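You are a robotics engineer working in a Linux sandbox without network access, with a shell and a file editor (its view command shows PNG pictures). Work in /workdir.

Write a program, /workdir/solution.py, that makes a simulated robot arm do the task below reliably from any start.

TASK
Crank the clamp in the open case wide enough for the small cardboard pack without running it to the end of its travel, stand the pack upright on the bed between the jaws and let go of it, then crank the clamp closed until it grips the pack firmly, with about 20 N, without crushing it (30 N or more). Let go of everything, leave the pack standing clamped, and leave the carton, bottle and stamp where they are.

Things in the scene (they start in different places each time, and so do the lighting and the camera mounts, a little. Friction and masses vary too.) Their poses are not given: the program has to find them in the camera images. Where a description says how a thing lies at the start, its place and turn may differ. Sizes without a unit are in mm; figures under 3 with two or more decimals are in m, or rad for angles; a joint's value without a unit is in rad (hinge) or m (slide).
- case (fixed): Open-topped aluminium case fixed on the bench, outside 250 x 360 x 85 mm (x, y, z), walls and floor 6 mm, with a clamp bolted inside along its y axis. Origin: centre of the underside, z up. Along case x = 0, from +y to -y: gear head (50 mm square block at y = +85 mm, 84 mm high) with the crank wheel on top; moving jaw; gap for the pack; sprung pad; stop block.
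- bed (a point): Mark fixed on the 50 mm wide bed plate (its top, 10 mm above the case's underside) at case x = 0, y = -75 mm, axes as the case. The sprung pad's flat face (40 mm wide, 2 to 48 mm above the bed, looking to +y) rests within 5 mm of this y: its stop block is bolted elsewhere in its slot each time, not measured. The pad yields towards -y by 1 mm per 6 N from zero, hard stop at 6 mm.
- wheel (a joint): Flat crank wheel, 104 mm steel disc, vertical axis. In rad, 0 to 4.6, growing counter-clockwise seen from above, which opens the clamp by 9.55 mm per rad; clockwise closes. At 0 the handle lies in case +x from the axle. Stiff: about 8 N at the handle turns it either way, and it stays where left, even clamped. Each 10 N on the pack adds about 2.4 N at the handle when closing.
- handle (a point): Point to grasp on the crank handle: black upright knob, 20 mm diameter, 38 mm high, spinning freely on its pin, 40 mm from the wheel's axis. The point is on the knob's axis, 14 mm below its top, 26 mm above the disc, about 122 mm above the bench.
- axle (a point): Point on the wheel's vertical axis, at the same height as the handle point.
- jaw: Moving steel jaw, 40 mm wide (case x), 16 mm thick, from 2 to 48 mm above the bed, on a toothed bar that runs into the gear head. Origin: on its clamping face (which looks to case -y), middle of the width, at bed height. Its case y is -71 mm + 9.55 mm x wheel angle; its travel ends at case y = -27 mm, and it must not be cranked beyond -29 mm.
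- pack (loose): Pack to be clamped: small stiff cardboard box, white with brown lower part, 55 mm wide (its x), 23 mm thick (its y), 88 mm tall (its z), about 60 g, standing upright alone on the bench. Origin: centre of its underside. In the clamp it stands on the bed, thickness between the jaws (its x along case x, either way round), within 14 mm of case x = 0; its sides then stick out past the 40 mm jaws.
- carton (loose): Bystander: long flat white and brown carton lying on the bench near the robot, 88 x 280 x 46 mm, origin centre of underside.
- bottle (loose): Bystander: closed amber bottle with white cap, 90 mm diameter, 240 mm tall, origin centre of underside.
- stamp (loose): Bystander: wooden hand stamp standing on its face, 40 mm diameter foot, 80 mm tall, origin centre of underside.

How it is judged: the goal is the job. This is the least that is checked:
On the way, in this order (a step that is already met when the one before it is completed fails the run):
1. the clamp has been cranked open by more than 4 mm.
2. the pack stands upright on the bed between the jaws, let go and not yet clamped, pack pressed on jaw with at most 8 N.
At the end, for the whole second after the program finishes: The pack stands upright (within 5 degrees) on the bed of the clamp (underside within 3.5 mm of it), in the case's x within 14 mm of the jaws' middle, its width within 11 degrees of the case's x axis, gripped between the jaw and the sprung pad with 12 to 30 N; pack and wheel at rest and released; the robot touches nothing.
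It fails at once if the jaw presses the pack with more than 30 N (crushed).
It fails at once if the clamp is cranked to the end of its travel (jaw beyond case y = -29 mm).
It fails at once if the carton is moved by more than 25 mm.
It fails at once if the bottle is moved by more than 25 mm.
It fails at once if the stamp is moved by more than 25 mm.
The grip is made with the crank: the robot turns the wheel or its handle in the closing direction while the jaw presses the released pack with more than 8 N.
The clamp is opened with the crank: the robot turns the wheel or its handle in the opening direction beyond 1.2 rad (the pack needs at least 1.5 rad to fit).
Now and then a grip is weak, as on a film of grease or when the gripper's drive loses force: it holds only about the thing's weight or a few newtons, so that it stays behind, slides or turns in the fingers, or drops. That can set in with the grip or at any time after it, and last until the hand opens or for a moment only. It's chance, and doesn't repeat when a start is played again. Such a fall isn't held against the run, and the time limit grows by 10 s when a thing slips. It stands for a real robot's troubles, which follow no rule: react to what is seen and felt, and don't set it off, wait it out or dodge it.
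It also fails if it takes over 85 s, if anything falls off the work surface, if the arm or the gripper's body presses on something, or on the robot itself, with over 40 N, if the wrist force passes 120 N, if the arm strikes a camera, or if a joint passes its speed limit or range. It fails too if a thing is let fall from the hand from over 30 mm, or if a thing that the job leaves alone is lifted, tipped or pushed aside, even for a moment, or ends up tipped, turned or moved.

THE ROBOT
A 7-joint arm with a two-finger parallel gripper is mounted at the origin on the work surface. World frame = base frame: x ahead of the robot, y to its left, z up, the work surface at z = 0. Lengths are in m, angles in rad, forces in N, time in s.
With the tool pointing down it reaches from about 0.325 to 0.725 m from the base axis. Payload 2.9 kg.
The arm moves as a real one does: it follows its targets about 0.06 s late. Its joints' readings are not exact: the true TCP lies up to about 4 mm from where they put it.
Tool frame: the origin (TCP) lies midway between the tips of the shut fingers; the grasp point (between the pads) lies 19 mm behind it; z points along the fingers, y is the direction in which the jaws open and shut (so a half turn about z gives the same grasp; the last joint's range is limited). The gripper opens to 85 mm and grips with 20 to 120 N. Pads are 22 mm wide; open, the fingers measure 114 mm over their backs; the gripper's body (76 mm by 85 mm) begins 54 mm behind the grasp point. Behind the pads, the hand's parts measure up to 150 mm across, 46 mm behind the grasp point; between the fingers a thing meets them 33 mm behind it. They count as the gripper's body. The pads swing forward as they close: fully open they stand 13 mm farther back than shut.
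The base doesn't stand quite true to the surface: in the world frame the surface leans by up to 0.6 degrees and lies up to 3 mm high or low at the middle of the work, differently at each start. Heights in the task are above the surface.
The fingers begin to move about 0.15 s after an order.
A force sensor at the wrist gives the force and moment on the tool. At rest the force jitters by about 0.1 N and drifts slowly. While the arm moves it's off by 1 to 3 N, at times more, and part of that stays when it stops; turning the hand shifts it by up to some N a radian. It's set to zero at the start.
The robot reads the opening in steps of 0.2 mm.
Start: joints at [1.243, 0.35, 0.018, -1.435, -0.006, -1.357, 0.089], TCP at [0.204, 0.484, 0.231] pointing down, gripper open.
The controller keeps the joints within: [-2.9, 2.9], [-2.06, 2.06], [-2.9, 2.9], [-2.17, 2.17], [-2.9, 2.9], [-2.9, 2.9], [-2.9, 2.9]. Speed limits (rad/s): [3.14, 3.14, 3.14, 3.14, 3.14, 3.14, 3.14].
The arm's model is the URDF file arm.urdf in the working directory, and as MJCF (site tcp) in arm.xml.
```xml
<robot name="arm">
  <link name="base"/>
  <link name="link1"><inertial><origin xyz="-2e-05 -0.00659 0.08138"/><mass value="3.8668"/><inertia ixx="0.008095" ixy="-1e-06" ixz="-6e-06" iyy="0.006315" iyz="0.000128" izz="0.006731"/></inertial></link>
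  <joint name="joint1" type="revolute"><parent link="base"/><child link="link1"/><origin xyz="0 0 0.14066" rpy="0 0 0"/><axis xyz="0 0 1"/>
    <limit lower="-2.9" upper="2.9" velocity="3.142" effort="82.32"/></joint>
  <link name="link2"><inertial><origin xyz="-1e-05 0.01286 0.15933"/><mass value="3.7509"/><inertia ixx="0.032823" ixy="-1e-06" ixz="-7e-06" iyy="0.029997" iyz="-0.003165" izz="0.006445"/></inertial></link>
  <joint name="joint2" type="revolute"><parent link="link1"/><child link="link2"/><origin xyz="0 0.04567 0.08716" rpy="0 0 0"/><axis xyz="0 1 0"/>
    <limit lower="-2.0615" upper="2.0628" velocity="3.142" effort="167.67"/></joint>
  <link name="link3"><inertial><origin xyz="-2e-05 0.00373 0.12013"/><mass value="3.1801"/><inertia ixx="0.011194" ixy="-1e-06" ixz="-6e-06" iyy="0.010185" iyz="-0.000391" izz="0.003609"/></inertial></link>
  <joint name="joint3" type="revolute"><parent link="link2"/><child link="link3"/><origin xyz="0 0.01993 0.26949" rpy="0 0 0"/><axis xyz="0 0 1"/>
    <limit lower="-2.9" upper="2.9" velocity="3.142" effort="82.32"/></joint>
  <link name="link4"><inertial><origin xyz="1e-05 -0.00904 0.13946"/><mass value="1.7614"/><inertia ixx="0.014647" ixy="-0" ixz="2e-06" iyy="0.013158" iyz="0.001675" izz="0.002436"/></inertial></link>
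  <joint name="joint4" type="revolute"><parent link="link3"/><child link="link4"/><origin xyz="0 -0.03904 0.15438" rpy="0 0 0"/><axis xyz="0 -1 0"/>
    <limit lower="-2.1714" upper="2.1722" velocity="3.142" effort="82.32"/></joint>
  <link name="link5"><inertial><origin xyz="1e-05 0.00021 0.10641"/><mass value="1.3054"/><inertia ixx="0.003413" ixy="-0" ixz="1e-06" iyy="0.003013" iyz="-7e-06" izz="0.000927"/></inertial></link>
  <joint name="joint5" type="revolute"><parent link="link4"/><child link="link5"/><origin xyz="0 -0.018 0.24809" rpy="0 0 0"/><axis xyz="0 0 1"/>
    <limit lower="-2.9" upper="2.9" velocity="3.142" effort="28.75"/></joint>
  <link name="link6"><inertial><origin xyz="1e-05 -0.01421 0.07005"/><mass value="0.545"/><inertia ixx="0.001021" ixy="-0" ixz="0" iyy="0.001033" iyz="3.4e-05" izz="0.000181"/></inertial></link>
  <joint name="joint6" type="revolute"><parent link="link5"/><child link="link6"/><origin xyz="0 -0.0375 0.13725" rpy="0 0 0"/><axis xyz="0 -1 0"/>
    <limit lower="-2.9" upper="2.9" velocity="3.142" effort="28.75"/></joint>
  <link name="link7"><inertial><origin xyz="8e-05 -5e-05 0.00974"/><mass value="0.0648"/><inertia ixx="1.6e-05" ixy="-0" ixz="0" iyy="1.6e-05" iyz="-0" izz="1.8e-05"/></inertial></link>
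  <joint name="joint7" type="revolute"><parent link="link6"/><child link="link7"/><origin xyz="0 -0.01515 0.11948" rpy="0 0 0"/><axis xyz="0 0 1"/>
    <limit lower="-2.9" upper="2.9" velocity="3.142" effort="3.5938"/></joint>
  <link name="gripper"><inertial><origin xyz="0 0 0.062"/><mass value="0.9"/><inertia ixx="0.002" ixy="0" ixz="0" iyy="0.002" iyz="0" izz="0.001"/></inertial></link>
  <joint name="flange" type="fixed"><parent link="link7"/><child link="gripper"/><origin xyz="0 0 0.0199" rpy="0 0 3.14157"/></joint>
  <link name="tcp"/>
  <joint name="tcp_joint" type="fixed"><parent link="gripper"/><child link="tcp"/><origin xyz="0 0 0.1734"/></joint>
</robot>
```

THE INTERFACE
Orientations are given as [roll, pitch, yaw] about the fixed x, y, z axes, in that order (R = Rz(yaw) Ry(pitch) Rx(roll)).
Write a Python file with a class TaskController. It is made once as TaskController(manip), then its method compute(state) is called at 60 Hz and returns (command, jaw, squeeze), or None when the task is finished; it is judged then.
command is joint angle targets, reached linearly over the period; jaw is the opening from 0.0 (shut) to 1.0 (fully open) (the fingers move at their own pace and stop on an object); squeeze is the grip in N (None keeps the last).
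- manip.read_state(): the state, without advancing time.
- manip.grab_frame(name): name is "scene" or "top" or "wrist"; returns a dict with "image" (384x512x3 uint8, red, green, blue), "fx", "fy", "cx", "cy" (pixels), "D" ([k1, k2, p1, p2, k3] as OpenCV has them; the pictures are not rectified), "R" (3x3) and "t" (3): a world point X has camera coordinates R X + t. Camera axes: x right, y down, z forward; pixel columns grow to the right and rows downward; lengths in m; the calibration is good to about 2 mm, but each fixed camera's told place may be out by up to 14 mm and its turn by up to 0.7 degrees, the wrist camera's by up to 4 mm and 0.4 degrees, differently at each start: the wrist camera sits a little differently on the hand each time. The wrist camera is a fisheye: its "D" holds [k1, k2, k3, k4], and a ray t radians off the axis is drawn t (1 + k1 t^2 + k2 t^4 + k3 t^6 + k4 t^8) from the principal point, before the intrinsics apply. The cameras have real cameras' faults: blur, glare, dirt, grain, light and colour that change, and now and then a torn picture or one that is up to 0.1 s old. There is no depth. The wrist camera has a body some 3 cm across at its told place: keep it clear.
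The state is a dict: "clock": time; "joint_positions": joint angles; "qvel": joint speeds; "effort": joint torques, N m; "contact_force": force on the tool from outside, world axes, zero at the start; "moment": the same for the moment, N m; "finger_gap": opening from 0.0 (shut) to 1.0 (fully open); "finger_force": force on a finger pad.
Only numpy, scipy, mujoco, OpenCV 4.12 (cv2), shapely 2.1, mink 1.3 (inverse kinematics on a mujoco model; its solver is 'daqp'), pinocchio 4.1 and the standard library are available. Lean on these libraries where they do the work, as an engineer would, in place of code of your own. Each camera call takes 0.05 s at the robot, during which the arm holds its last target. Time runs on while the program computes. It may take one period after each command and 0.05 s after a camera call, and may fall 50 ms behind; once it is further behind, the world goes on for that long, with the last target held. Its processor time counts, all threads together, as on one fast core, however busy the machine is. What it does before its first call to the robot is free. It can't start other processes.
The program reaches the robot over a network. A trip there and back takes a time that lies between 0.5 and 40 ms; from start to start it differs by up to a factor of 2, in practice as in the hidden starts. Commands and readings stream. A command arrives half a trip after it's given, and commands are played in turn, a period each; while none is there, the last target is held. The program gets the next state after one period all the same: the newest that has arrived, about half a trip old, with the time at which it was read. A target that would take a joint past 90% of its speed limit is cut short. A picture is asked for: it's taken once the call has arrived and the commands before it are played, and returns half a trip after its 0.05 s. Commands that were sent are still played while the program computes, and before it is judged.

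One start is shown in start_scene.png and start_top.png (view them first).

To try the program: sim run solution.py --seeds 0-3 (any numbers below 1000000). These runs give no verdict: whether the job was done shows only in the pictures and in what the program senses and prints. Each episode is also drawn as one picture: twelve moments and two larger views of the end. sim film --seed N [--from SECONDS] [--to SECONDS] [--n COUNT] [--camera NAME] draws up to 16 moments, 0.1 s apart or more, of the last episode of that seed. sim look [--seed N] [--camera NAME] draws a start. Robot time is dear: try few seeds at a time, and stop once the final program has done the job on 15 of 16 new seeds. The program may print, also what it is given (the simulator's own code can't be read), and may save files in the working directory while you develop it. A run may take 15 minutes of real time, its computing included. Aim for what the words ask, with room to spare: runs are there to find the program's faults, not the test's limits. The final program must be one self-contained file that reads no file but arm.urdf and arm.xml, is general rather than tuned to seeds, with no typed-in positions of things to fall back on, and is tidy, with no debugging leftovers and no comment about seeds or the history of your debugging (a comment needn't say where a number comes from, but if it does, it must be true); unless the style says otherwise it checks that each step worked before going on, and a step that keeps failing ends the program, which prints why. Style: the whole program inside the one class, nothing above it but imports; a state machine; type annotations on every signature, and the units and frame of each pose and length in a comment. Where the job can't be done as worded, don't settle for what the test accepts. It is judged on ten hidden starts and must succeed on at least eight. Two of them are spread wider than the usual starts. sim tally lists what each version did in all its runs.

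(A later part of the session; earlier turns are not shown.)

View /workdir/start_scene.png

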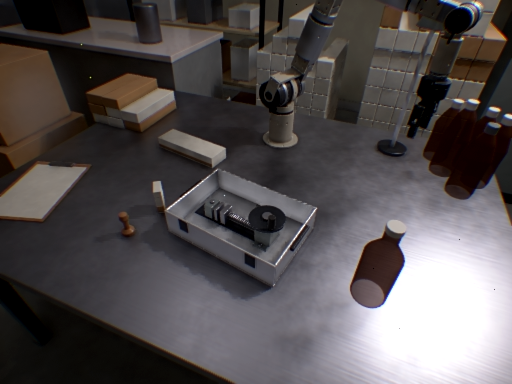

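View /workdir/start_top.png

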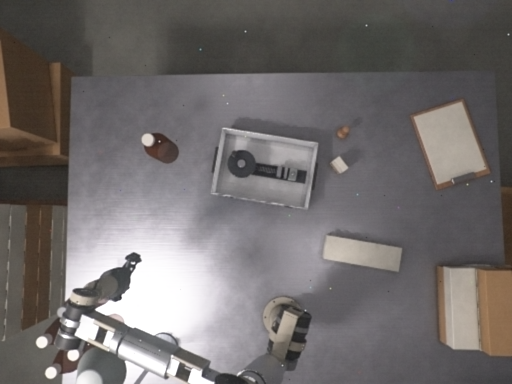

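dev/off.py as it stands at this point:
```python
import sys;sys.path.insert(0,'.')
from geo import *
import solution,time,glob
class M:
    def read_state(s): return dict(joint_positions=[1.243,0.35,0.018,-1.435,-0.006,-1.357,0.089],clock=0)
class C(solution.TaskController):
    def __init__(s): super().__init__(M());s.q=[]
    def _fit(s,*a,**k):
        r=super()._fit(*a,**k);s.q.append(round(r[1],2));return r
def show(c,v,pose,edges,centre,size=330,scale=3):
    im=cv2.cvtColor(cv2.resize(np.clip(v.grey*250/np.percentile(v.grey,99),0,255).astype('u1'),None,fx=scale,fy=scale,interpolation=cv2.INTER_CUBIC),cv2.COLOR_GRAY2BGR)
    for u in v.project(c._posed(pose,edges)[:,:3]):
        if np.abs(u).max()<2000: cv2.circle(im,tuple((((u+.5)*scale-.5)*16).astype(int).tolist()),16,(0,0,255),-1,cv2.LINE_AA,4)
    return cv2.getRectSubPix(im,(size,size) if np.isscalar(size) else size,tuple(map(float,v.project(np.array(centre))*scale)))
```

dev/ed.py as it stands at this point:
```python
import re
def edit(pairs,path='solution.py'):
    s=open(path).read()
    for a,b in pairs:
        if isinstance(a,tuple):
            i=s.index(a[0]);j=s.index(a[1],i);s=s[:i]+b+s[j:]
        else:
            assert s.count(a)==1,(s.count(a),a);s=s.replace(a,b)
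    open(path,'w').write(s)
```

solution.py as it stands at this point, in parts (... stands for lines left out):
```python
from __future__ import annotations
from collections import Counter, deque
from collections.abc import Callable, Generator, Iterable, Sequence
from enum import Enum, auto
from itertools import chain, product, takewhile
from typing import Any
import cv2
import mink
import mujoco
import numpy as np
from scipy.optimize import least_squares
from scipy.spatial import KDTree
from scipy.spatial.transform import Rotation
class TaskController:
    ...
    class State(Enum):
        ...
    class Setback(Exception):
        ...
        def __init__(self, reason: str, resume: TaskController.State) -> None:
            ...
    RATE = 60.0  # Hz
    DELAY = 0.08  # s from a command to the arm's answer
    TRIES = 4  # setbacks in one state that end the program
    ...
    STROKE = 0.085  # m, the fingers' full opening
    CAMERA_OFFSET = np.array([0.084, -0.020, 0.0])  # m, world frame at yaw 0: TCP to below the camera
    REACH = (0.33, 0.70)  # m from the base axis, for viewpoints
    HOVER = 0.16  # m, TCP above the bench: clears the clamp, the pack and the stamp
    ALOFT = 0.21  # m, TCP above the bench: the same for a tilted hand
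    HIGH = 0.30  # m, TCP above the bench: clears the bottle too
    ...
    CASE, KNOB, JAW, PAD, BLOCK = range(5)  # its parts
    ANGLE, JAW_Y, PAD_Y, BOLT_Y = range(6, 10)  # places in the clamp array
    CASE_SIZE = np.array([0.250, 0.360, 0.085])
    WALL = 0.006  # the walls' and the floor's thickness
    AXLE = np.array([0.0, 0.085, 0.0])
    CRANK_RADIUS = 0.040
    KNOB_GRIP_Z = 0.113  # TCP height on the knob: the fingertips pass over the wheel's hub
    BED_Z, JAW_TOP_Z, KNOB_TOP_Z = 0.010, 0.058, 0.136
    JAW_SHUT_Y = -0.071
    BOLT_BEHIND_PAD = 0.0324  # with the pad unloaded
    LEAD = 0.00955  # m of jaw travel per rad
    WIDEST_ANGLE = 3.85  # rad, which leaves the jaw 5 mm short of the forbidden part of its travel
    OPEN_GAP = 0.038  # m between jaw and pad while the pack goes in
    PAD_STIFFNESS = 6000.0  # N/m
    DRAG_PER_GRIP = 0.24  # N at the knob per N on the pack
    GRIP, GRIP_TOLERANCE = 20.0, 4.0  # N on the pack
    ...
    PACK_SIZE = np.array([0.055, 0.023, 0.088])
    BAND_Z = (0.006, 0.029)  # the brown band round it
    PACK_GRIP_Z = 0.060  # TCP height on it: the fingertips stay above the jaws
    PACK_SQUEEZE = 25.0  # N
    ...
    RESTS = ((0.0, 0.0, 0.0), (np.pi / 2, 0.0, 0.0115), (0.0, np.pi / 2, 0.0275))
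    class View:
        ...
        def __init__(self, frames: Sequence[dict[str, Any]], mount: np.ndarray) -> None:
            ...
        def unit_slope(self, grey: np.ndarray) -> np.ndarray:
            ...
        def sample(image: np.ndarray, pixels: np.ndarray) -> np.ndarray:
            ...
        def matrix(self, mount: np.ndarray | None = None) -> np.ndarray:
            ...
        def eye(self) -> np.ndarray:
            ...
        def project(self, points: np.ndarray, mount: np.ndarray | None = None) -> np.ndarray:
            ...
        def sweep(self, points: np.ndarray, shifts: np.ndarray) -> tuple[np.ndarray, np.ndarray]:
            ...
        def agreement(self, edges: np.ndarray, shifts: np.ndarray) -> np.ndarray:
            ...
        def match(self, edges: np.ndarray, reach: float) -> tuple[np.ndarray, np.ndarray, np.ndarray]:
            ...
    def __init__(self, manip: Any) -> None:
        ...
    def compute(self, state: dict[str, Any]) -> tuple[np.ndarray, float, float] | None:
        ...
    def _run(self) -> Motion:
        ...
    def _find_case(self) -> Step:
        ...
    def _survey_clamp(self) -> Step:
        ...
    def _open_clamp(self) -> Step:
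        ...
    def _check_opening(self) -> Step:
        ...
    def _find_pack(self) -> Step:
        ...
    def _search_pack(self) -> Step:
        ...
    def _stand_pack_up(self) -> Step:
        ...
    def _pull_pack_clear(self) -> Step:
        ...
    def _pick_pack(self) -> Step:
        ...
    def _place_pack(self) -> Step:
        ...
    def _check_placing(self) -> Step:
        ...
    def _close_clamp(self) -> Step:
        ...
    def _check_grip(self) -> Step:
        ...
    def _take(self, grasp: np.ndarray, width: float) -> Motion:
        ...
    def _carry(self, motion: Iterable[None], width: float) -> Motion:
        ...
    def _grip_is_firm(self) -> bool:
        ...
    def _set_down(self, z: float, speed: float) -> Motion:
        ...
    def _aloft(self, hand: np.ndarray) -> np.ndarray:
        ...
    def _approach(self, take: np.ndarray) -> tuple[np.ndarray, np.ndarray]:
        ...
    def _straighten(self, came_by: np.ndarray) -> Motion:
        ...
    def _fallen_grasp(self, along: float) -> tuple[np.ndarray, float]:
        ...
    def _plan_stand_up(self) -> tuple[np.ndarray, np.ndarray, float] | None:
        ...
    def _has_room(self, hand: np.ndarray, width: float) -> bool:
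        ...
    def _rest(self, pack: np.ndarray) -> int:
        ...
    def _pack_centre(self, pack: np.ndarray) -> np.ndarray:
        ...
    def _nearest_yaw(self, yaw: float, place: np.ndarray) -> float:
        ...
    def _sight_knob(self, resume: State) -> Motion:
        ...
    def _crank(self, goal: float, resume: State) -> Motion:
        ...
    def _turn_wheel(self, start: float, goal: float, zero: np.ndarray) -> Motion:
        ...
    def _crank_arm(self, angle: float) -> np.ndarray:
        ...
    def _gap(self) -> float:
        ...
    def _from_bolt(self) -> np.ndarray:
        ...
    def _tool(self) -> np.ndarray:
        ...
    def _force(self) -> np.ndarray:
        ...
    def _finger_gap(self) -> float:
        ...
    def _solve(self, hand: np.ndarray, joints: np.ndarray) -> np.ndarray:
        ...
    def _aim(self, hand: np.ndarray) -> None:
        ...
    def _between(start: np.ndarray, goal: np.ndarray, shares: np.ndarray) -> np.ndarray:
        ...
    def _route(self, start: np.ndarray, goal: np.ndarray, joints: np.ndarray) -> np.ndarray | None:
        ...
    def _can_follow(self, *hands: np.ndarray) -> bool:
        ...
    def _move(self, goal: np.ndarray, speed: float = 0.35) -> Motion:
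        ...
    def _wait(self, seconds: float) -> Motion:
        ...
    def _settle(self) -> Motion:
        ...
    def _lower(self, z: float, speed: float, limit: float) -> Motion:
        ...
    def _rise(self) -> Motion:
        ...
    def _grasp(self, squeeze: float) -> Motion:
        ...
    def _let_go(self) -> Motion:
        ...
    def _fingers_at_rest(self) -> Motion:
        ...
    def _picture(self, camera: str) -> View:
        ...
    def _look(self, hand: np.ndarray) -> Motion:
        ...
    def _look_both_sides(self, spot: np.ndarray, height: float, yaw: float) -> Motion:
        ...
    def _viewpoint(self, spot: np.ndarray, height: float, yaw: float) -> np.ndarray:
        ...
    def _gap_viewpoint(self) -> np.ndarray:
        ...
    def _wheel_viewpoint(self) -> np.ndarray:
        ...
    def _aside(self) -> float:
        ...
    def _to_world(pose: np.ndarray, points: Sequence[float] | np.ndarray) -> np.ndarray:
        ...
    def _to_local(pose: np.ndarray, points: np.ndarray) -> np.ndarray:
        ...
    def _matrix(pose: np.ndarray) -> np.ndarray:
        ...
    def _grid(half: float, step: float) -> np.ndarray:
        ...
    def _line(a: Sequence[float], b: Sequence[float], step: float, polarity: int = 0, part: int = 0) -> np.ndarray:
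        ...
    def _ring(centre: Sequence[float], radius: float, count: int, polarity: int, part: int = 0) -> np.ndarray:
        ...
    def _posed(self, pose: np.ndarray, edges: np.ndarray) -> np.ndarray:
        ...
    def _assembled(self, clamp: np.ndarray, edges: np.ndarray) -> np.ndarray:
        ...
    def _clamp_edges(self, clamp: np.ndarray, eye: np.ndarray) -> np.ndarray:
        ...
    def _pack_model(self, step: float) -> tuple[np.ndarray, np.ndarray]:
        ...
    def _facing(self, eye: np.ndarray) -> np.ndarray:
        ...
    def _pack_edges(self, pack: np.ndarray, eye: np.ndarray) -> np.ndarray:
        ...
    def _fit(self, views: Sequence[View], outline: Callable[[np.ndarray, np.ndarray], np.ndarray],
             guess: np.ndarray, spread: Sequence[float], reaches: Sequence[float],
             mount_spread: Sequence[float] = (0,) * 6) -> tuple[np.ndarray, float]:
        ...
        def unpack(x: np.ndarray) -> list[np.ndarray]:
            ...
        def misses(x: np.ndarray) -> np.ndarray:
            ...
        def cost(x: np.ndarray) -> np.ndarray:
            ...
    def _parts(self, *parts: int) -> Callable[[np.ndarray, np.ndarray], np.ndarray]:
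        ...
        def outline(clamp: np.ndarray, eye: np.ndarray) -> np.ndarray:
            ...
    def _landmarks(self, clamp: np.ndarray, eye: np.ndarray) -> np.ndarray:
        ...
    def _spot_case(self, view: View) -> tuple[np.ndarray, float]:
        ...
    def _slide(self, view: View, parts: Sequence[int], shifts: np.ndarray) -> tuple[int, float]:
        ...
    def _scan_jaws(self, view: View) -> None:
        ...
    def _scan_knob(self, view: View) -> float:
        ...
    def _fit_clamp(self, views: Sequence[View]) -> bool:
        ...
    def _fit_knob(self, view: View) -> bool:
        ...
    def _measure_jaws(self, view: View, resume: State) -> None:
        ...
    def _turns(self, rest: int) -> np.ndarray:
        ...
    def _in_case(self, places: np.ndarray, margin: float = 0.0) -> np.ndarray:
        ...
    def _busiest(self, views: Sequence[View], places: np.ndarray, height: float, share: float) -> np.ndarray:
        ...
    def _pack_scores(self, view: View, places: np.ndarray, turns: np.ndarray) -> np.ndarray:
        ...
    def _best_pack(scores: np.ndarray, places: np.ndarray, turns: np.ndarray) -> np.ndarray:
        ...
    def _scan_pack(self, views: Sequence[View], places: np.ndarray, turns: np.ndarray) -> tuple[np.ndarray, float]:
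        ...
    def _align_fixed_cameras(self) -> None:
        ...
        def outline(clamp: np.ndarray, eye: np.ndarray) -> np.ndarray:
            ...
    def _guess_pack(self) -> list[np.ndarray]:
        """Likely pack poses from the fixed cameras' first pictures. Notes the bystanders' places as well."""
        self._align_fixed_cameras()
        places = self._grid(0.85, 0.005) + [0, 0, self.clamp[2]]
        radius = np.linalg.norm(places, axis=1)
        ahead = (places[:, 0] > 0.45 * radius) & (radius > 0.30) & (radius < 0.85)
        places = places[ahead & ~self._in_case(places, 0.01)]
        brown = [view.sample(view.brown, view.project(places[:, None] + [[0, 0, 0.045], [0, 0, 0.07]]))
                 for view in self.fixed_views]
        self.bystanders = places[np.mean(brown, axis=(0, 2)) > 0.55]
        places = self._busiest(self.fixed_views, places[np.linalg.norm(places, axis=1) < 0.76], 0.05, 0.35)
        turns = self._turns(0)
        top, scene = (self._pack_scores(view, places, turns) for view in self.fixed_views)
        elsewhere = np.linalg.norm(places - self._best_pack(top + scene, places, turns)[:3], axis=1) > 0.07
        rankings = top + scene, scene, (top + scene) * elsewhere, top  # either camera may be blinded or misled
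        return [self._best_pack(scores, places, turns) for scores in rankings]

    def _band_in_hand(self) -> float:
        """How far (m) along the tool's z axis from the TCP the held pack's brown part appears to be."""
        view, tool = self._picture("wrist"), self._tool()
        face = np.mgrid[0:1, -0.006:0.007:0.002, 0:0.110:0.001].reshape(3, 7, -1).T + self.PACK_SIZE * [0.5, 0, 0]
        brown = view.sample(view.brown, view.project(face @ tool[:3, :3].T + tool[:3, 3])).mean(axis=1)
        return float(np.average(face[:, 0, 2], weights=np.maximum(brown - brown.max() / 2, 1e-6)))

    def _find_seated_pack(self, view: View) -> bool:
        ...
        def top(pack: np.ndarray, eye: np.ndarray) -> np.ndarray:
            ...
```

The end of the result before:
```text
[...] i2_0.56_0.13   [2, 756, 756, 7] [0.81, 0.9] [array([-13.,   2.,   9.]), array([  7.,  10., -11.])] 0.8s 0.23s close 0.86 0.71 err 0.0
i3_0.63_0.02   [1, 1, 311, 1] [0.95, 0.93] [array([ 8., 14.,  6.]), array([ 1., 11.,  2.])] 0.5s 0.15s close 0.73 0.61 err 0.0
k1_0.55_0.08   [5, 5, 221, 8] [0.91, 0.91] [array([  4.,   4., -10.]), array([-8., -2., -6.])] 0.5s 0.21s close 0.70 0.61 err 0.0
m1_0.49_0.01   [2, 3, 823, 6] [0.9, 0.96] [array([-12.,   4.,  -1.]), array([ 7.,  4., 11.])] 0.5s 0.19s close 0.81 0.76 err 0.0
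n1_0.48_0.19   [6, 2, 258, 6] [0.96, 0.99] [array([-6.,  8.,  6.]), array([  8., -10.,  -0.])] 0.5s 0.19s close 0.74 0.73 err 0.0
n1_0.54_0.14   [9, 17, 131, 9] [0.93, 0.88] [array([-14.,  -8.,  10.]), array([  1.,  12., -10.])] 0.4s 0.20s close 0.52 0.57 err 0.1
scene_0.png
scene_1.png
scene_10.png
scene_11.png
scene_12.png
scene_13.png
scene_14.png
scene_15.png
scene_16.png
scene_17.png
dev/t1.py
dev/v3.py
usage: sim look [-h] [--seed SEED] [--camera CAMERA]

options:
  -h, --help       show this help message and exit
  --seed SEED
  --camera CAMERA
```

```bash
cd /workdir && export OMP_NUM_THREADS=1 && cat > dev/t28.py <<'EOF'
from off import *
S=pickle.load(open('dev/data/packs.pkl','rb'))
for s in S:
    c=C();c.clamp=s['clamp'];c.fixed_views=[c.View(s[k],c.mounts[k]) for k in('top','scene')]
    b=c._best_pack;o=[];c._best_pack=lambda sc,*a:(o.append(sc.max()),b(sc,*a))[1]
    g=c._guess_pack()
    print(f"{s['n']:14}",[f"{int(1e3*np.linalg.norm(x[:2]-s['pack'][:2])):3d} {v/k:.2f}" for x,v,k in zip(g,o[1:],(2,1,2,1))],g[2][:2].round(2),'case score %.2f'%c._spot_case(c.fixed_views[0])[1])
EOF
python3 dev/t28.py; cat dev/t1.py; ls dev/looks | wc -l
```

```bash
cd /workdir && time sim look --seed 300 --camera top; ls pics | grep -i look | tail -3
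```

```text
a_0.59_0.10    ['  1 0.73', '  4 0.85', '709 0.35', '  1 0.66'] [0.54 0.52] case score 0.74
c_0.42_0.09    ['  2 0.64', '  2 0.81', '891 0.36', '  6 0.60'] [0.45 0.6 ] case score 0.70
c_0.44_-0.01   ['  3 0.64', '  6 0.86', '852 0.33', '  4 0.63'] [0.4  0.55] case score 0.69
c_0.51_0.09    ['  6 0.69', '  9 0.89', '208 0.39', '  7 0.61'] [ 0.33 -0.18] case score 0.72
c_0.66_0.13    ['  2 0.71', '  6 0.80', '260 0.40', '  2 0.69'] [ 0.34 -0.21] case score 0.66
d_0.44_0.12    [' 11 0.59', ' 13 0.93', '121 0.37', '137 0.50'] [ 0.29 -0.19] case score 0.68
d_0.50_0.13    ['  1 0.60', '  1 0.80', '224 0.36', '  6 0.50'] [ 0.33 -0.14] case score 0.61
d_0.60_0.17    ['  1 0.64', '  8 0.86', '688 0.31', '  3 0.59'] [0.49 0.31] case score 0.74
d_0.63_0.17    ['  3 0.52', '  3 0.77', '328 0.30', '262 0.46'] [ 0.36 -0.43] case score 0.76
f1_0.50_0.15   ['  4 0.75', '  4 0.94', '739 0.30', '  0 0.58'] [0.42 0.34] case score 0.79
f2_0.65_0.01   ['  4 0.68', '  3 0.76', '254 0.34', '  4 0.66'] [ 0.33 -0.16] case score 0.79
g1_0.53_0.16   [' 15 0.58', ' 17 0.77', '253 0.39', ' 20 0.53'] [ 0.28 -0.18] case score 0.68
g2_0.56_0.12   ['  3 0.67', '  1 0.93', '706 0.32', '  5 0.60'] [0.43 0.52] case score 0.76
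g3_0.56_0.07   [' 19 0.48', ' 21 0.80', '133 0.30', '162 0.46'] [ 0.35 -0.23] case score 0.77
h2_0.58_0.14   ['  0 0.57', '  0 0.82', '228 0.34', ' 45 0.50'] [ 0.3  -0.14] case score 0.75
i2_0.56_0.13   ['  2 0.40', '756 0.62', '756 0.35', '  7 0.46'] [0.32 0.58] case score 0.68
i3_0.63_0.02   ['  1 0.74', '  1 0.82', '311 0.31', '  1 0.66'] [ 0.3  -0.14] case score 0.70
k1_0.55_0.08   ['  5 0.69', '  5 0.80', '221 0.30', '  8 0.60'] [ 0.31 -0.15] case score 0.69
m1_0.49_0.01   ['  2 0.69', '  3 0.83', '823 0.28', '  6 0.60'] [0.43 0.46] case score 0.66
n1_0.48_0.19   ['  6 0.73', '  2 0.87', '258 0.33', '  6 0.64'] [ 0.33 -0.14] case score 0.77
n1_0.54_0.14   ['  9 0.55', ' 17 0.71', '131 0.41', '  9 0.58'] [ 0.32 -0.4 ] case score 0.71
from geo import *
import core,time
c=core.TaskController(None)
F,L=pickle.load(open('dev/data/p1.pkl','rb'))
for s in range(24):
    f=dict(F[0]);f['image']=cv2.imread(f'dev/looks/top_{s}.png')[...,::-1].copy()
    t=time.time();v=c.View([f],np.zeros(6));print(s,*c._spot_case(v),round(time.time()-t,3))
for f in F[3:8]:
    print(c._spot_case(c.View([f],np.zeros(6))))
48
```

```text
picture: /workdir/pics/look_52.png
look_2.png
look_3.png
look_52.png

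real	0m2.601s
user	0m0.024s
sys	0m0.012s
```

```bash
cd /workdir && export OMP_NUM_THREADS=1 && cat > dev/t29.py <<'EOF'
from off import *
S=pickle.load(open('dev/data/packs.pkl','rb'));T=[]
for s in S:
    c=C();c.clamp=s['clamp'];c.fixed_views=[c.View(s[k],c.mounts[k]) for k in('top','scene')]
    g=c._guess_pack();o=[]
    for p in (g[0],g[2]):
        o.append([ '%.2f/%.2f'%(v.sample(v.grey,v.project(p[None,None,:3]+[0,0,.088]))[0,0]/np.median(v.grey),v.sample(v.brown,v.project(p[None,None,:3]+[0,0,.088]))[0,0]) for v in c.fixed_views])
    print(f"{s['n']:14}",o,g[2][:2].round(2))
    if g[2][1]>0 or s['n'][:2]=='i2':
        for p in (g[0],g[2]): T.append(np.vstack([show(c,v,p,c._pack_edges(p,v.eye())[::3],c._pack_centre(p),240,3) for v in c.fixed_views]))
T+=[T[0]*0]*(-len(T)%8)
cv2.imwrite('/tmp/w.png',np.vstack([np.hstack(T[i:i+8]) for i in range(0,len(T),8)]))
EOF
python3 dev/t29.py
```

View /tmp/w.png

```bash
cd /workdir && export OMP_NUM_THREADS=1 && mkdir -p dev/looks2 && for s in $(seq 300 339); do p=$(sim look --seed $s --camera top | awk '{print $2}'); cp $p dev/looks2/top_$s.png; done; cat > dev/t30.py <<'EOF'
from off import *
S=pickle.load(open('dev/data/packs.pkl','rb'));c=C();T=[]
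for p in sorted(glob.glob('dev/looks2/top_*.png')):
    f=dict(S[0]['top'][0]);im=cv2.imread(p);f['image']=cv2.resize(im,(512,384))[...,::-1].copy();v=c.View([f],np.zeros(6));cl,sc=c._spot_case(v)
    print(p[-7:-4],im.shape,cl[[0,1,5]].round(2),round(sc,2));T.append(show(c,v,cl,c._parts(0)(cl,v.eye()),cl[:3],(250,200),1.5))
cv2.imwrite('/tmp/p.png',np.vstack([np.hstack(T[i:i+8]) for i in range(0,len(T),8)]))
EOF
python3 dev/t30.py
```

View /tmp/p.png

```text
a_0.59_0.10    [['1.76/0.00', '2.27/0.00'], ['1.50/0.00', '1.12/0.38']] [0.54 0.52]
c_0.42_0.09    [['1.82/0.00', '1.91/0.00'], ['1.88/0.00', '1.57/0.03']] [0.45 0.6 ]
c_0.44_-0.01   [['1.64/0.00', '1.92/0.00'], ['3.14/0.00', '1.04/0.20']] [0.4  0.55]
c_0.51_0.09    [['1.95/0.00', '2.12/0.00'], ['2.24/0.00', '2.26/0.00']] [ 0.33 -0.18]
c_0.66_0.13    [['1.65/0.00', '2.01/0.10'], ['1.44/0.00', '1.75/0.01']] [ 0.34 -0.21]
d_0.44_0.12    [['1.48/0.00', '2.05/0.00'], ['1.44/0.00', '2.42/0.00']] [ 0.29 -0.19]
d_0.50_0.13    [['1.50/0.00', '1.93/0.03'], ['1.51/0.01', '2.01/0.01']] [ 0.33 -0.14]
d_0.60_0.17    [['1.98/0.00', '2.18/0.00'], ['0.86/0.00', '1.16/0.00']] [0.49 0.31]
d_0.63_0.17    [['2.29/0.00', '1.91/0.00'], ['2.04/0.00', '1.23/0.64']] [ 0.36 -0.43]
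f1_0.50_0.15   [['2.09/0.00', '2.13/0.00'], ['0.87/0.00', '1.15/0.00']] [0.42 0.34]
f2_0.65_0.01   [['1.78/0.00', '2.07/0.00'], ['1.56/0.00', '2.19/0.00']] [ 0.33 -0.16]
g1_0.53_0.16   [['1.67/0.06', '1.85/0.10'], ['1.76/0.11', '2.12/0.05']] [ 0.28 -0.18]
g2_0.56_0.12   [['1.75/0.00', '2.14/0.00'], ['1.15/0.00', '2.21/0.00']] [0.43 0.52]
g3_0.56_0.07   [['1.52/0.00', '2.20/0.00'], ['1.78/0.09', '2.27/0.00']] [ 0.35 -0.23]
h2_0.58_0.14   [['2.08/0.00', '2.68/0.00'], ['1.99/0.00', '2.62/0.00']] [ 0.3  -0.14]
i2_0.56_0.13   [['2.27/0.00', '2.80/0.00'], ['1.07/0.00', '0.62/0.21']] [0.32 0.58]
i3_0.63_0.02   [['1.90/0.00', '2.05/0.16'], ['1.88/0.01', '2.10/0.17']] [ 0.3  -0.14]
k1_0.55_0.08   [['1.55/0.00', '2.16/0.10'], ['0.76/0.00', '2.32/0.10']] [ 0.31 -0.15]
m1_0.49_0.01   [['1.88/0.00', '2.31/0.00'], ['4.06/0.00', '2.54/0.00']] [0.43 0.46]
n1_0.48_0.19   [['1.89/0.00', '2.26/0.13'], ['1.84/0.00', '2.10/0.00']] [ 0.33 -0.14]
n1_0.54_0.14   [['1.98/0.00', '2.30/0.00'], ['2.02/0.00', '2.32/0.00']] [ 0.32 -0.4 ]
```

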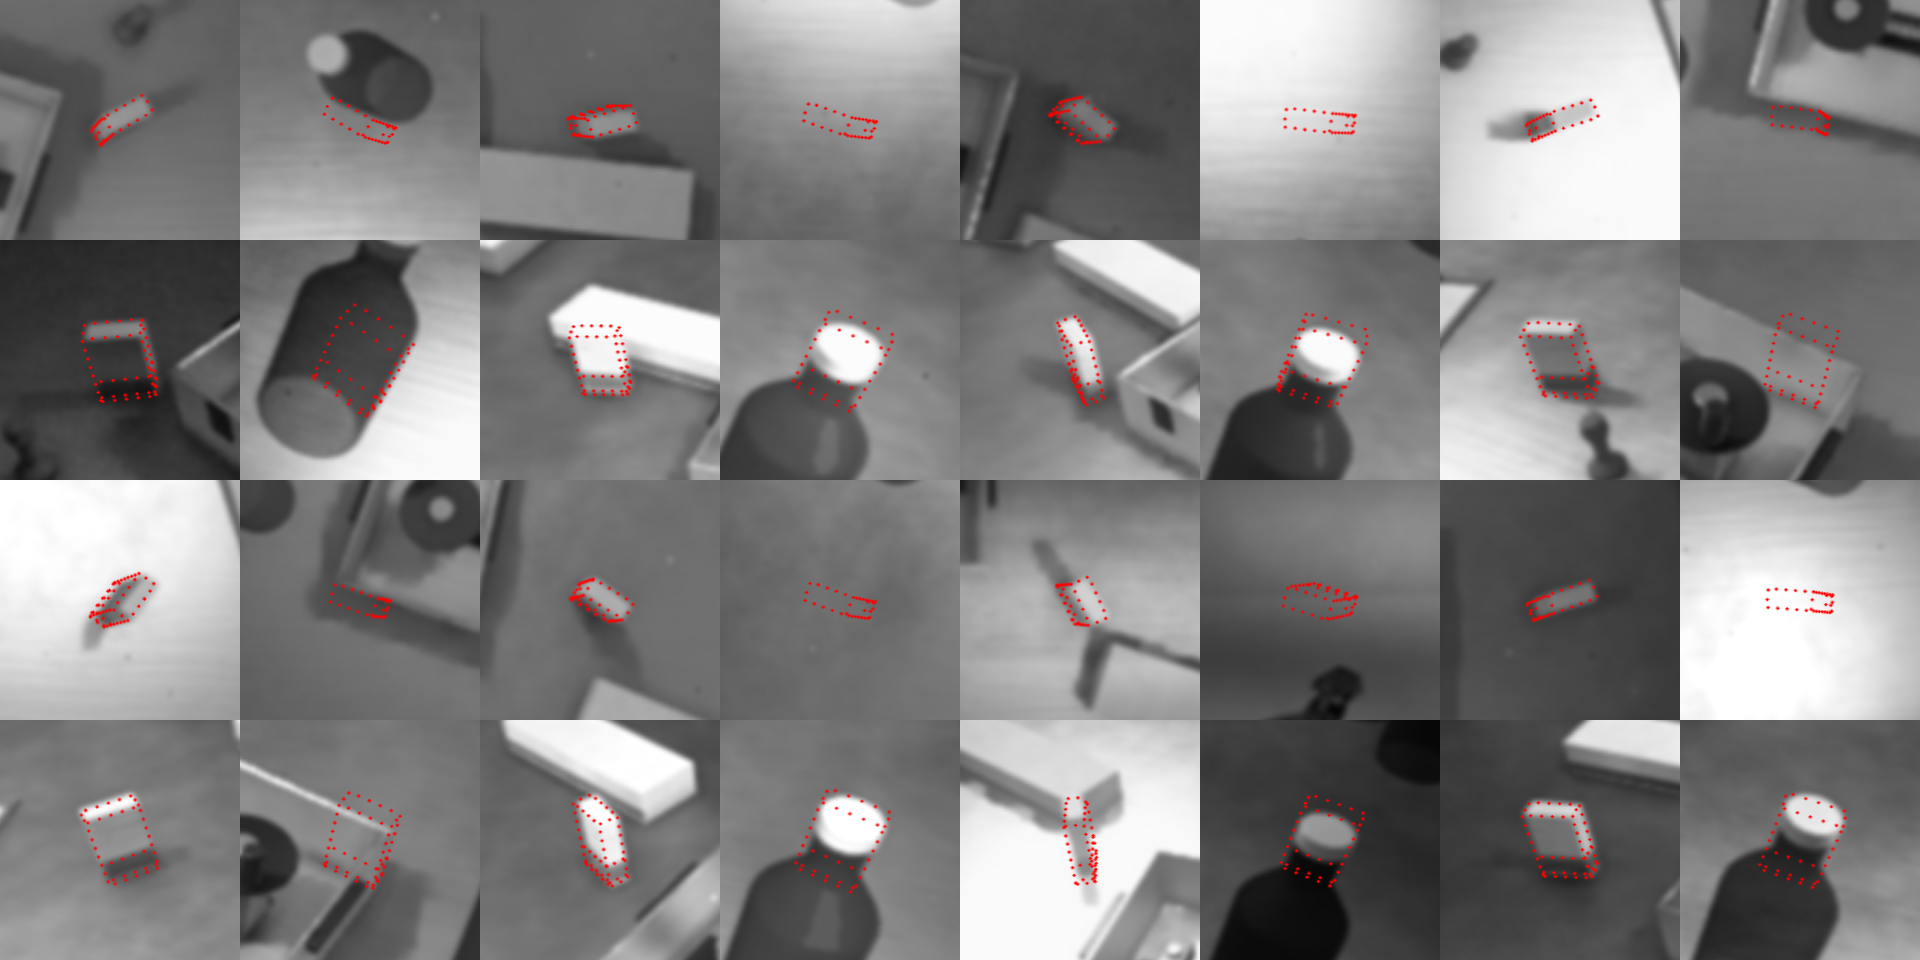

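```text
300 (384, 512, 3) [ 0.68 -0.03 -0.18] 0.62
301 (384, 512, 3) [0.59 0.04 0.29] 0.75
302 (384, 512, 3) [ 0.51 -0.01  0.05] 0.68
303 (384, 512, 3) [ 0.58  0.09 -0.16] 0.75
304 (384, 512, 3) [ 0.48 -0.01  0.08] 0.72
305 (384, 512, 3) [0.48 0.17 0.  ] 0.76
306 (384, 512, 3) [ 0.65 -0.01  0.26] 0.77
307 (384, 512, 3) [ 0.58 -0.02  0.29] 0.7
308 (384, 512, 3) [0.5  0.19 0.  ] 0.65
309 (384, 512, 3) [0.45 0.12 0.08] 0.71
310 (384, 512, 3) [0.52 0.18 0.1 ] 0.69
311 (384, 512, 3) [0.54 0.15 0.1 ] 0.71
312 (384, 512, 3) [ 0.56  0.   -0.37] 0.67
313 (384, 512, 3) [ 0.65 -0.04 -0.08] 0.66
314 (384, 512, 3) [0.55 0.08 0.05] 0.7
315 (384, 512, 3) [0.47 0.21 0.16] 0.82
316 (384, 512, 3) [ 0.66  0.05 -0.03] 0.65
317 (384, 512, 3) [ 0.58 -0.06  0.21] 0.65
318 (384, 512, 3) [ 0.59  0.16 -0.26] 0.71
319 (384, 512, 3) [ 0.62  0.05 -0.16] 0.75
320 (384, 512, 3) [0.6  0.07 0.08] 0.67
321 (384, 512, 3) [0.62 0.14 0.1 ] 0.72
322 (384, 512, 3) [ 0.61  0.08 -0.18] 0.76
323 (384, 512, 3) [0.47 0.15 0.16] 0.74
324 (384, 512, 3) [ 0.6   0.05 -0.1 ] 0.65
325 (384, 512, 3) [ 0.6  -0.02  0.08] 0.71
326 (384, 512, 3) [0.64 0.03 0.31] 0.67
327 (384, 512, 3) [ 0.6  -0.01 -0.24] 0.68
328 (384, 512, 3) [0.56 0.16 0.08] 0.75
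329 (384, 512, 3) [0.6  0.1  0.34] 0.7
330 (384, 512, 3) [ 0.5   0.14 -0.18] 0.74
331 (384, 512, 3) [ 0.66  0.03 -0.1 ] 0.64
332 (384, 512, 3) [0.47 0.05 0.1 ] 0.76
333 (384, 512, 3) [ 0.53 -0.03  0.18] 0.77
334 (384, 512, 3) [ 0.61 -0.05 -0.16] 0.68
335 (384, 512, 3) [ 0.54  0.11 -0.1 ] 0.7
336 (384, 512, 3) [ 0.66 -0.01 -0.26] 0.58
337 (384, 512, 3) [0.51 0.06 0.29] 0.74
338 (384, 512, 3) [0.48 0.23 0.05] 0.72
339 (384, 512, 3) [0.47 0.13 0.24] 0.6
```

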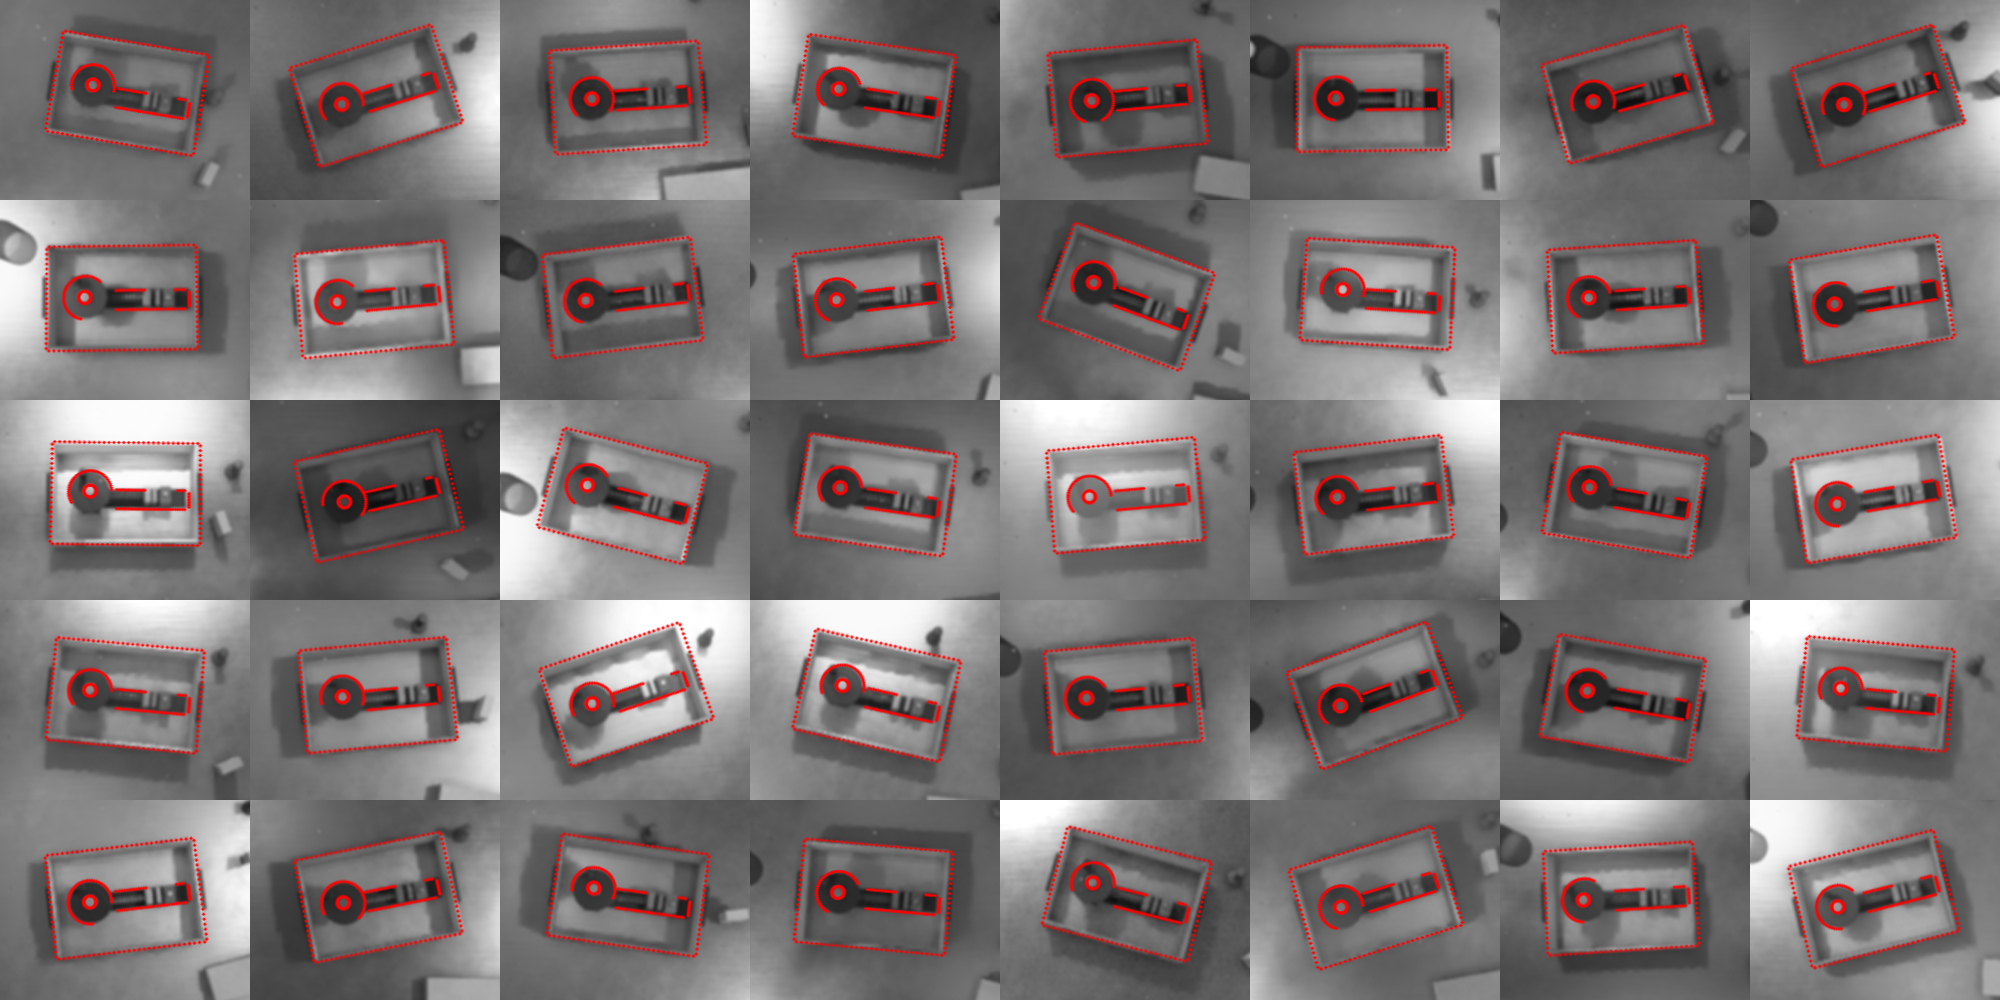

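```bash
cd /workdir && export OMP_NUM_THREADS=1 && python3 - <<'EOF'
import sys
sys.path.insert(0,'dev')
from ed import edit
edit([
(('        places = self._busiest(self.fixed_views','    def _band_in_hand'),
'''        places = self._busiest(self.fixed_views, places[np.linalg.norm(places, axis=1) < 0.76], 0.05, 0.35)
        turns = self._turns(0)
        top, scene = (self._pack_scores(view, places, turns) for view in self.fixed_views)
        tops = places[:, None] + self._grid(0.010, 0.010) + self.PACK_SIZE * [0, 0, 1]
        white = [view.sample(view.grey, view.project(tops)).max(axis=1) > 1.25 * np.median(view.grey)
                 for view in self.fixed_views]
        likely = np.all(white, axis=0) & (np.minimum(top.max(axis=0), scene.max(axis=0)) > 0.2)
        best = self._best_pack((top + scene) * likely, places, turns)
        elsewhere = np.linalg.norm(places - best[:3], axis=1) > 0.07
        fallbacks = scene, (top + scene) * elsewhere, top  # either camera may be blinded or misled
        return [best] + [self._best_pack(scores * likely, places, turns) for scores in fallbacks]

'''),
])
EOF
cat > dev/t28.py <<'EOF'
from off import *
S=pickle.load(open('dev/data/packs.pkl','rb'))
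for s in S:
    c=C();c.clamp=s['clamp'];c.fixed_views=[c.View(s[k],c.mounts[k]) for k in('top','scene')]
    b=c._best_pack;o=[];c._best_pack=lambda sc,*a:(o.append(sc.max()),b(sc,*a))[1]
    ps=c._pack_scores;q=[];c._pack_scores=lambda v,p,t:(q.append((ps(v,p,t),p)),q[-1][0])[1]
    t=time.time();g=c._guess_pack();t=time.time()-t;i=np.linalg.norm(q[0][1]-g[0][:3],axis=1).argmin()
    print(f"{s['n']:14}",[f"{int(1e3*np.linalg.norm(x[:2]-s['pack'][:2])):3d} {v/k:.2f}" for x,v,k in zip(g,o,(2,1,2,1))],g[2][:2].round(2),[round(x[0][:,i].max(),2) for x in q],round(t,1))
EOF
python3 dev/t28.py
```

```text
a_0.59_0.10    ['  1 0.73', '  4 0.85', '770 0.32', '  1 0.66'] [0.38 0.55] [np.float64(0.66), np.float64(0.81)] 0.6
c_0.42_0.09    ['  2 0.64', '  2 0.81', '137 0.34', '  6 0.60'] [ 0.33 -0.16] [np.float64(0.47), np.float64(0.81)] 0.5
c_0.44_-0.01   ['  3 0.64', '  6 0.86', '161 0.27', '  4 0.63'] [ 0.3  -0.25] [np.float64(0.57), np.float64(0.76)] 0.5
c_0.51_0.09    ['  6 0.69', '  9 0.89', '208 0.39', '  7 0.61'] [ 0.33 -0.18] [np.float64(0.53), np.float64(0.86)] 0.5
c_0.66_0.13    ['  2 0.71', '  6 0.80', '260 0.40', '  2 0.69'] [ 0.34 -0.21] [np.float64(0.69), np.float64(0.73)] 0.7
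d_0.44_0.12    [' 11 0.59', ' 13 0.93', '121 0.37', '144 0.43'] [ 0.29 -0.19] [np.float64(0.32), np.float64(0.85)] 0.7
d_0.50_0.13    ['  1 0.60', '  1 0.80', '224 0.36', '  6 0.50'] [ 0.33 -0.14] [np.float64(0.41), np.float64(0.8)] 0.6
d_0.60_0.17    ['  1 0.64', '  8 0.86', '339 0.28', '  3 0.59'] [ 0.31 -0.19] [np.float64(0.51), np.float64(0.78)] 0.5
d_0.63_0.17    ['  3 0.52', '  3 0.77', '328 0.30', '333 0.46'] [ 0.36 -0.43] [np.float64(0.27), np.float64(0.77)] 0.5
f1_0.50_0.15   ['  4 0.75', '  4 0.94', '306 0.29', '  0 0.58'] [ 0.71 -0.13] [np.float64(0.57), np.float64(0.94)] 0.5
f2_0.65_0.01   ['  4 0.68', '  3 0.76', '254 0.34', '  4 0.66'] [ 0.33 -0.16] [np.float64(0.66), np.float64(0.69)] 0.8
g1_0.53_0.16   [' 15 0.58', ' 17 0.77', '253 0.39', ' 20 0.53'] [ 0.28 -0.18] [np.float64(0.46), np.float64(0.7)] 0.8
g2_0.56_0.12   ['  3 0.67', '  1 0.93', '126 0.30', '  5 0.60'] [ 0.31 -0.2 ] [np.float64(0.55), np.float64(0.79)] 0.7
g3_0.56_0.07   [' 19 0.48', ' 21 0.80', '133 0.30', '  3 0.38'] [ 0.35 -0.23] [np.float64(0.23), np.float64(0.75)] 0.8
h2_0.58_0.14   ['  0 0.57', '  0 0.82', '228 0.34', '  7 0.46'] [ 0.3  -0.14] [np.float64(0.33), np.float64(0.82)] 0.7
i2_0.56_0.13   ['  2 0.40', '  9 0.43', '130 0.33', '  7 0.46'] [ 0.48 -0.07] [np.float64(0.44), np.float64(0.37)] 0.6
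i3_0.63_0.02   ['  1 0.74', '  1 0.82', '311 0.31', '  1 0.66'] [ 0.3  -0.14] [np.float64(0.66), np.float64(0.82)] 0.7
k1_0.55_0.08   ['  5 0.69', '  5 0.80', '240 0.29', '  8 0.60'] [ 0.29 -0.15] [np.float64(0.58), np.float64(0.8)] 0.5
m1_0.49_0.01   ['  2 0.69', '  3 0.83', '199 0.27', '  6 0.60'] [ 0.35 -0.26] [np.float64(0.6), np.float64(0.78)] 0.6
n1_0.48_0.19   ['  6 0.73', '  2 0.87', '258 0.33', '  6 0.64'] [ 0.33 -0.14] [np.float64(0.64), np.float64(0.81)] 0.6
n1_0.54_0.14   ['  9 0.55', ' 17 0.71', '131 0.41', '  9 0.58'] [ 0.32 -0.4 ] [np.float64(0.58), np.float64(0.53)] 0.5
```

```bash
cd /workdir && export OMP_NUM_THREADS=1 && python3 - <<'EOF'
import sys
sys.path.insert(0,'dev')
from ed import edit
edit([
(('        likely = np.all(white','    def _band_in_hand'),
'''        likely = np.all(white, axis=0) & (np.minimum(top.max(axis=0), scene.max(axis=0)) > 0.12)
        both = (top + scene) / 2 * likely
        best = self._best_pack(both, places, turns)
        elsewhere = np.linalg.norm(places - best[:3], axis=1) > 0.07
        others = scene * likely, both * elsewhere, top * likely  # either camera may be blinded or misled
        return [best] + [self._best_pack(scores, places, turns) for scores in others if scores.max() > 0.38]

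'''),
])
EOF
cat > dev/t28.py <<'EOF'
from off import *
S=pickle.load(open('dev/data/packs.pkl','rb'))
for s in S:
    c=C();c.clamp=s['clamp'];c.fixed_views=[c.View(s[k],c.mounts[k]) for k in('top','scene')]
    b=c._best_pack;o=[];c._best_pack=lambda sc,*a:(o.append(sc.max()),b(sc,*a))[1]
    g=c._guess_pack();a=[f"{int(1e3*np.linalg.norm(x[:2]-s['pack'][:2])):3d} {v:.2f}" for x,v in zip(g,o)]
    # without alignment, and with a 50 mm false one
    c._align_fixed_cameras=lambda:0;c.mounts['top'][:]=0;c.mounts['scene'][:]=0;g=c._guess_pack();a2=[int(1e3*np.linalg.norm(x[:2]-s['pack'][:2])) for x in g]
    c.mounts['scene'][:3]=[-.025,-.011,0];g=c._guess_pack();a3=[int(1e3*np.linalg.norm(x[:2]-s['pack'][:2])) for x in g]
    print(f"{s['n']:14}",a,a2,a3)
EOF
python3 dev/t28.py; awk 'length>120{print NR": "length}' solution.py; sed -n '/def _find_pack/,/def _stand_pack_up/p' solution.py
```

```text
a_0.59_0.10    ['  1 0.73', '  4 0.85', '  1 0.66'] [13, 14, 6] [38, 38, 21]
c_0.42_0.09    ['  2 0.64', '  2 0.81', '  6 0.60'] [7, 12, 21] [31, 27, 21]
c_0.44_-0.01   ['  3 0.64', '  6 0.86', '  4 0.63'] [23, 21, 17] [12, 14, 17]
c_0.51_0.09    ['  6 0.69', '  9 0.89', '208 0.39', '  7 0.61'] [13, 27, 9] [58, 58]
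c_0.66_0.13    ['  2 0.71', '  6 0.80', '260 0.40', '  2 0.69'] [2, 20, 15] [233, 233, 8]
d_0.44_0.12    [' 11 0.59', ' 13 0.93', '140 0.44'] [24, 22, 146] [54, 54, 100]
d_0.50_0.13    ['  1 0.60', '  1 0.80', '  6 0.50'] [4, 4, 15] [26, 26, 241]
d_0.60_0.17    ['  1 0.64', '  8 0.86', '  3 0.59'] [5, 3, 4] [30, 35, 55]
d_0.63_0.17    ['  3 0.52', '  3 0.77', '333 0.46'] [10, 10, 333] [21, 21, 333]
f1_0.50_0.15   ['  4 0.75', '  4 0.94', '  0 0.58'] [15, 21, 9] [16, 20, 6]
f2_0.65_0.01   ['  4 0.68', '  3 0.76', '  4 0.66'] [12, 12, 5] [28, 22, 14]
g1_0.53_0.16   [' 15 0.58', ' 17 0.77', '253 0.39', ' 20 0.53'] [10, 12, 10] [40, 40, 10]
g2_0.56_0.12   ['  3 0.67', '  1 0.93', '  5 0.60'] [8, 12, 20] [9, 28, 9]
g3_0.56_0.07   [' 19 0.48', ' 21 0.80', '111 0.41'] [14, 12, 162, 162] [38, 43, 132]
h2_0.58_0.14   ['  0 0.57', '  0 0.82', ' 45 0.50'] [11, 11, 61] [38, 38, 55]
i2_0.56_0.13   ['  2 0.40', '709 0.47', '  7 0.46'] [32, 738, 22] [32, 39, 126]
i3_0.63_0.02   ['  1 0.74', '  1 0.82', '  1 0.66'] [12, 12, 14] [246, 36]
k1_0.55_0.08   ['  5 0.69', '  5 0.80', '  8 0.60'] [9, 14, 220, 6] [15, 17, 6]
m1_0.49_0.01   ['  2 0.69', '  3 0.83', '  6 0.60'] [16, 16, 11] [48, 47, 16]
n1_0.48_0.19   ['  6 0.73', '  2 0.87', '  6 0.64'] [10, 7, 14] [32, 41, 14]
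n1_0.54_0.14   ['  9 0.55', ' 17 0.71', '131 0.41', '  9 0.58'] [17, 17, 118, 22] [47, 53, 26]
    def _find_pack(self) -> Step:
        """Takes a close look, from its left and its right, at the likeliest place for the pack."""
        if not self.pack_guesses:
            self.pack_guesses = self._guess_pack()
        guess = self.pack_guesses.pop(0)
        rest = self._rest(guess)
        yaw = self.clamp[5] if rest or self.setbacks[self.step] else self._nearest_yaw(guess[5], guess)
        views = yield from self._look_both_sides(self._pack_centre(guess), self.HOVER, yaw)
        places = guess[:3] + self._grid(0.072 if self.pack_home is None else 0.036, 0.003)
        rough, score = self._scan_pack(views, places, self._turns(rest))
        pack, quality = self._fit(views, self._pack_edges, rough, [0.004] * 3 + [0, 0, 0.15], (5, 3, 2))
        if score + quality < 0.9:
            self.pack_guesses.append(guess)
            resume = self.State.FIND_PACK if self.pack_home is None else self.State.SEARCH_PACK
            raise self.Setback("no pack where it was expected", resume)
        self.pack, self.pack_guesses = pack, [pack.copy()]
        if self.pack_home is None:
            self.pack_home = pack[:3].copy()
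        return self.State.STAND_PACK_UP if rest else self.State.PICK_PACK

    def _search_pack(self) -> Step:
        """Looks, from higher up, for a pack that got away near the place where it last was."""
        centre = np.r_[self.pack[:2], self.clamp[2]]
        yield from self._rise()
        views = yield from self._look_both_sides(centre, self.HIGH - 0.02, self.clamp[5])
        places = self._busiest(views, centre + self._grid(0.15, 0.005), 0.03, 0.6)
        places[:, 2] += self.WALL * self._in_case(places)
        guess, score = max((self._scan_pack(views, places + [0, 0, z], self._turns(rest))
                            for rest, (_, _, z) in enumerate(self.RESTS)), key=lambda found: found[1])
        if score < 0.35:
            self.pack[:2] = (self.pack[:2] + self.pack_home[:2]) / 2
            raise self.Setback("the pack is not to be seen", self.State.SEARCH_PACK)
        self.pack, self.pack_guesses = guess.copy(), [guess]
        return self.State.FIND_PACK

    def _stand_pack_up(self) -> Step:
```

```bash
cd /workdir && python3 - <<'EOF'
import sys
sys.path.insert(0,'dev')
from ed import edit
edit([('others = scene * likely, both * elsewhere, top * likely','others = top * likely, scene * likely, both * elsewhere'),
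('''self.pack_home is None else 0.036, 0.003)
''','''self.pack_home is None else 0.036, 0.003)  # m, world frame
''')])
EOF
awk 'length>120{print NR": "length}' solution.py; md5sum solution.py; sim run solution.py --seeds 200 && sim run solution.py --seeds 204-207
```

```text
8dc77c60fb9976701947d0ba71476c63  solution.py
seed 200: ran (46.96 s, 0.87 s of it while the program computed)
  peaks (forces smoothed over 0.04 s; joint_speed as a share of its limit): {'wrist_N': 15.24, 'joint_speed': 0.79}
  printed:
    Done at 45.5 s: the pack is held with 22.1 N.
seed 200 drawn, picture: /workdir/pics/film_46_200.png
1 run
seed 204: ran (46.43 s, 0.69 s of it while the program computed)
  peaks (forces smoothed over 0.04 s; joint_speed as a share of its limit): {'wrist_N': 18.53, 'joint_speed': 0.78}
  printed:
    Done at 44.9 s: the pack is held with 20.7 N.
seed 205: ran (47.27 s, 0.66 s of it while the program computed)
  peaks (forces smoothed over 0.04 s; joint_speed as a share of its limit): {'wrist_N': 14.38, 'joint_speed': 0.79}
  printed:
    Done at 45.7 s: the pack is held with 21.6 N.
seed 206: ran (54.52 s, 0.63 s of it while the program computed)
  peaks (forces smoothed over 0.04 s; joint_speed as a share of its limit): {'wrist_N': 14.55, 'joint_speed': 0.79}
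  printed:
    25.6 s, PICK_PACK: the pack is not held firmly
    Done at 53.0 s: the pack is held with 20.3 N.
seed 207: ran (45.92 s, 0.59 s of it while the program computed)
  peaks (forces smoothed over 0.04 s; joint_speed as a share of its limit): {'wrist_N': 16.25, 'joint_speed': 0.79}
  printed:
    Done at 44.4 s: the pack is held with 22.2 N.
seed 204 drawn, picture: /workdir/pics/film_50_204.png
seed 205 drawn, picture: /workdir/pics/film_50_205.png
seed 206 drawn, picture: /workdir/pics/film_50_206.png
seed 207 drawn, picture: /workdir/pics/film_50_207.png
4 run
```

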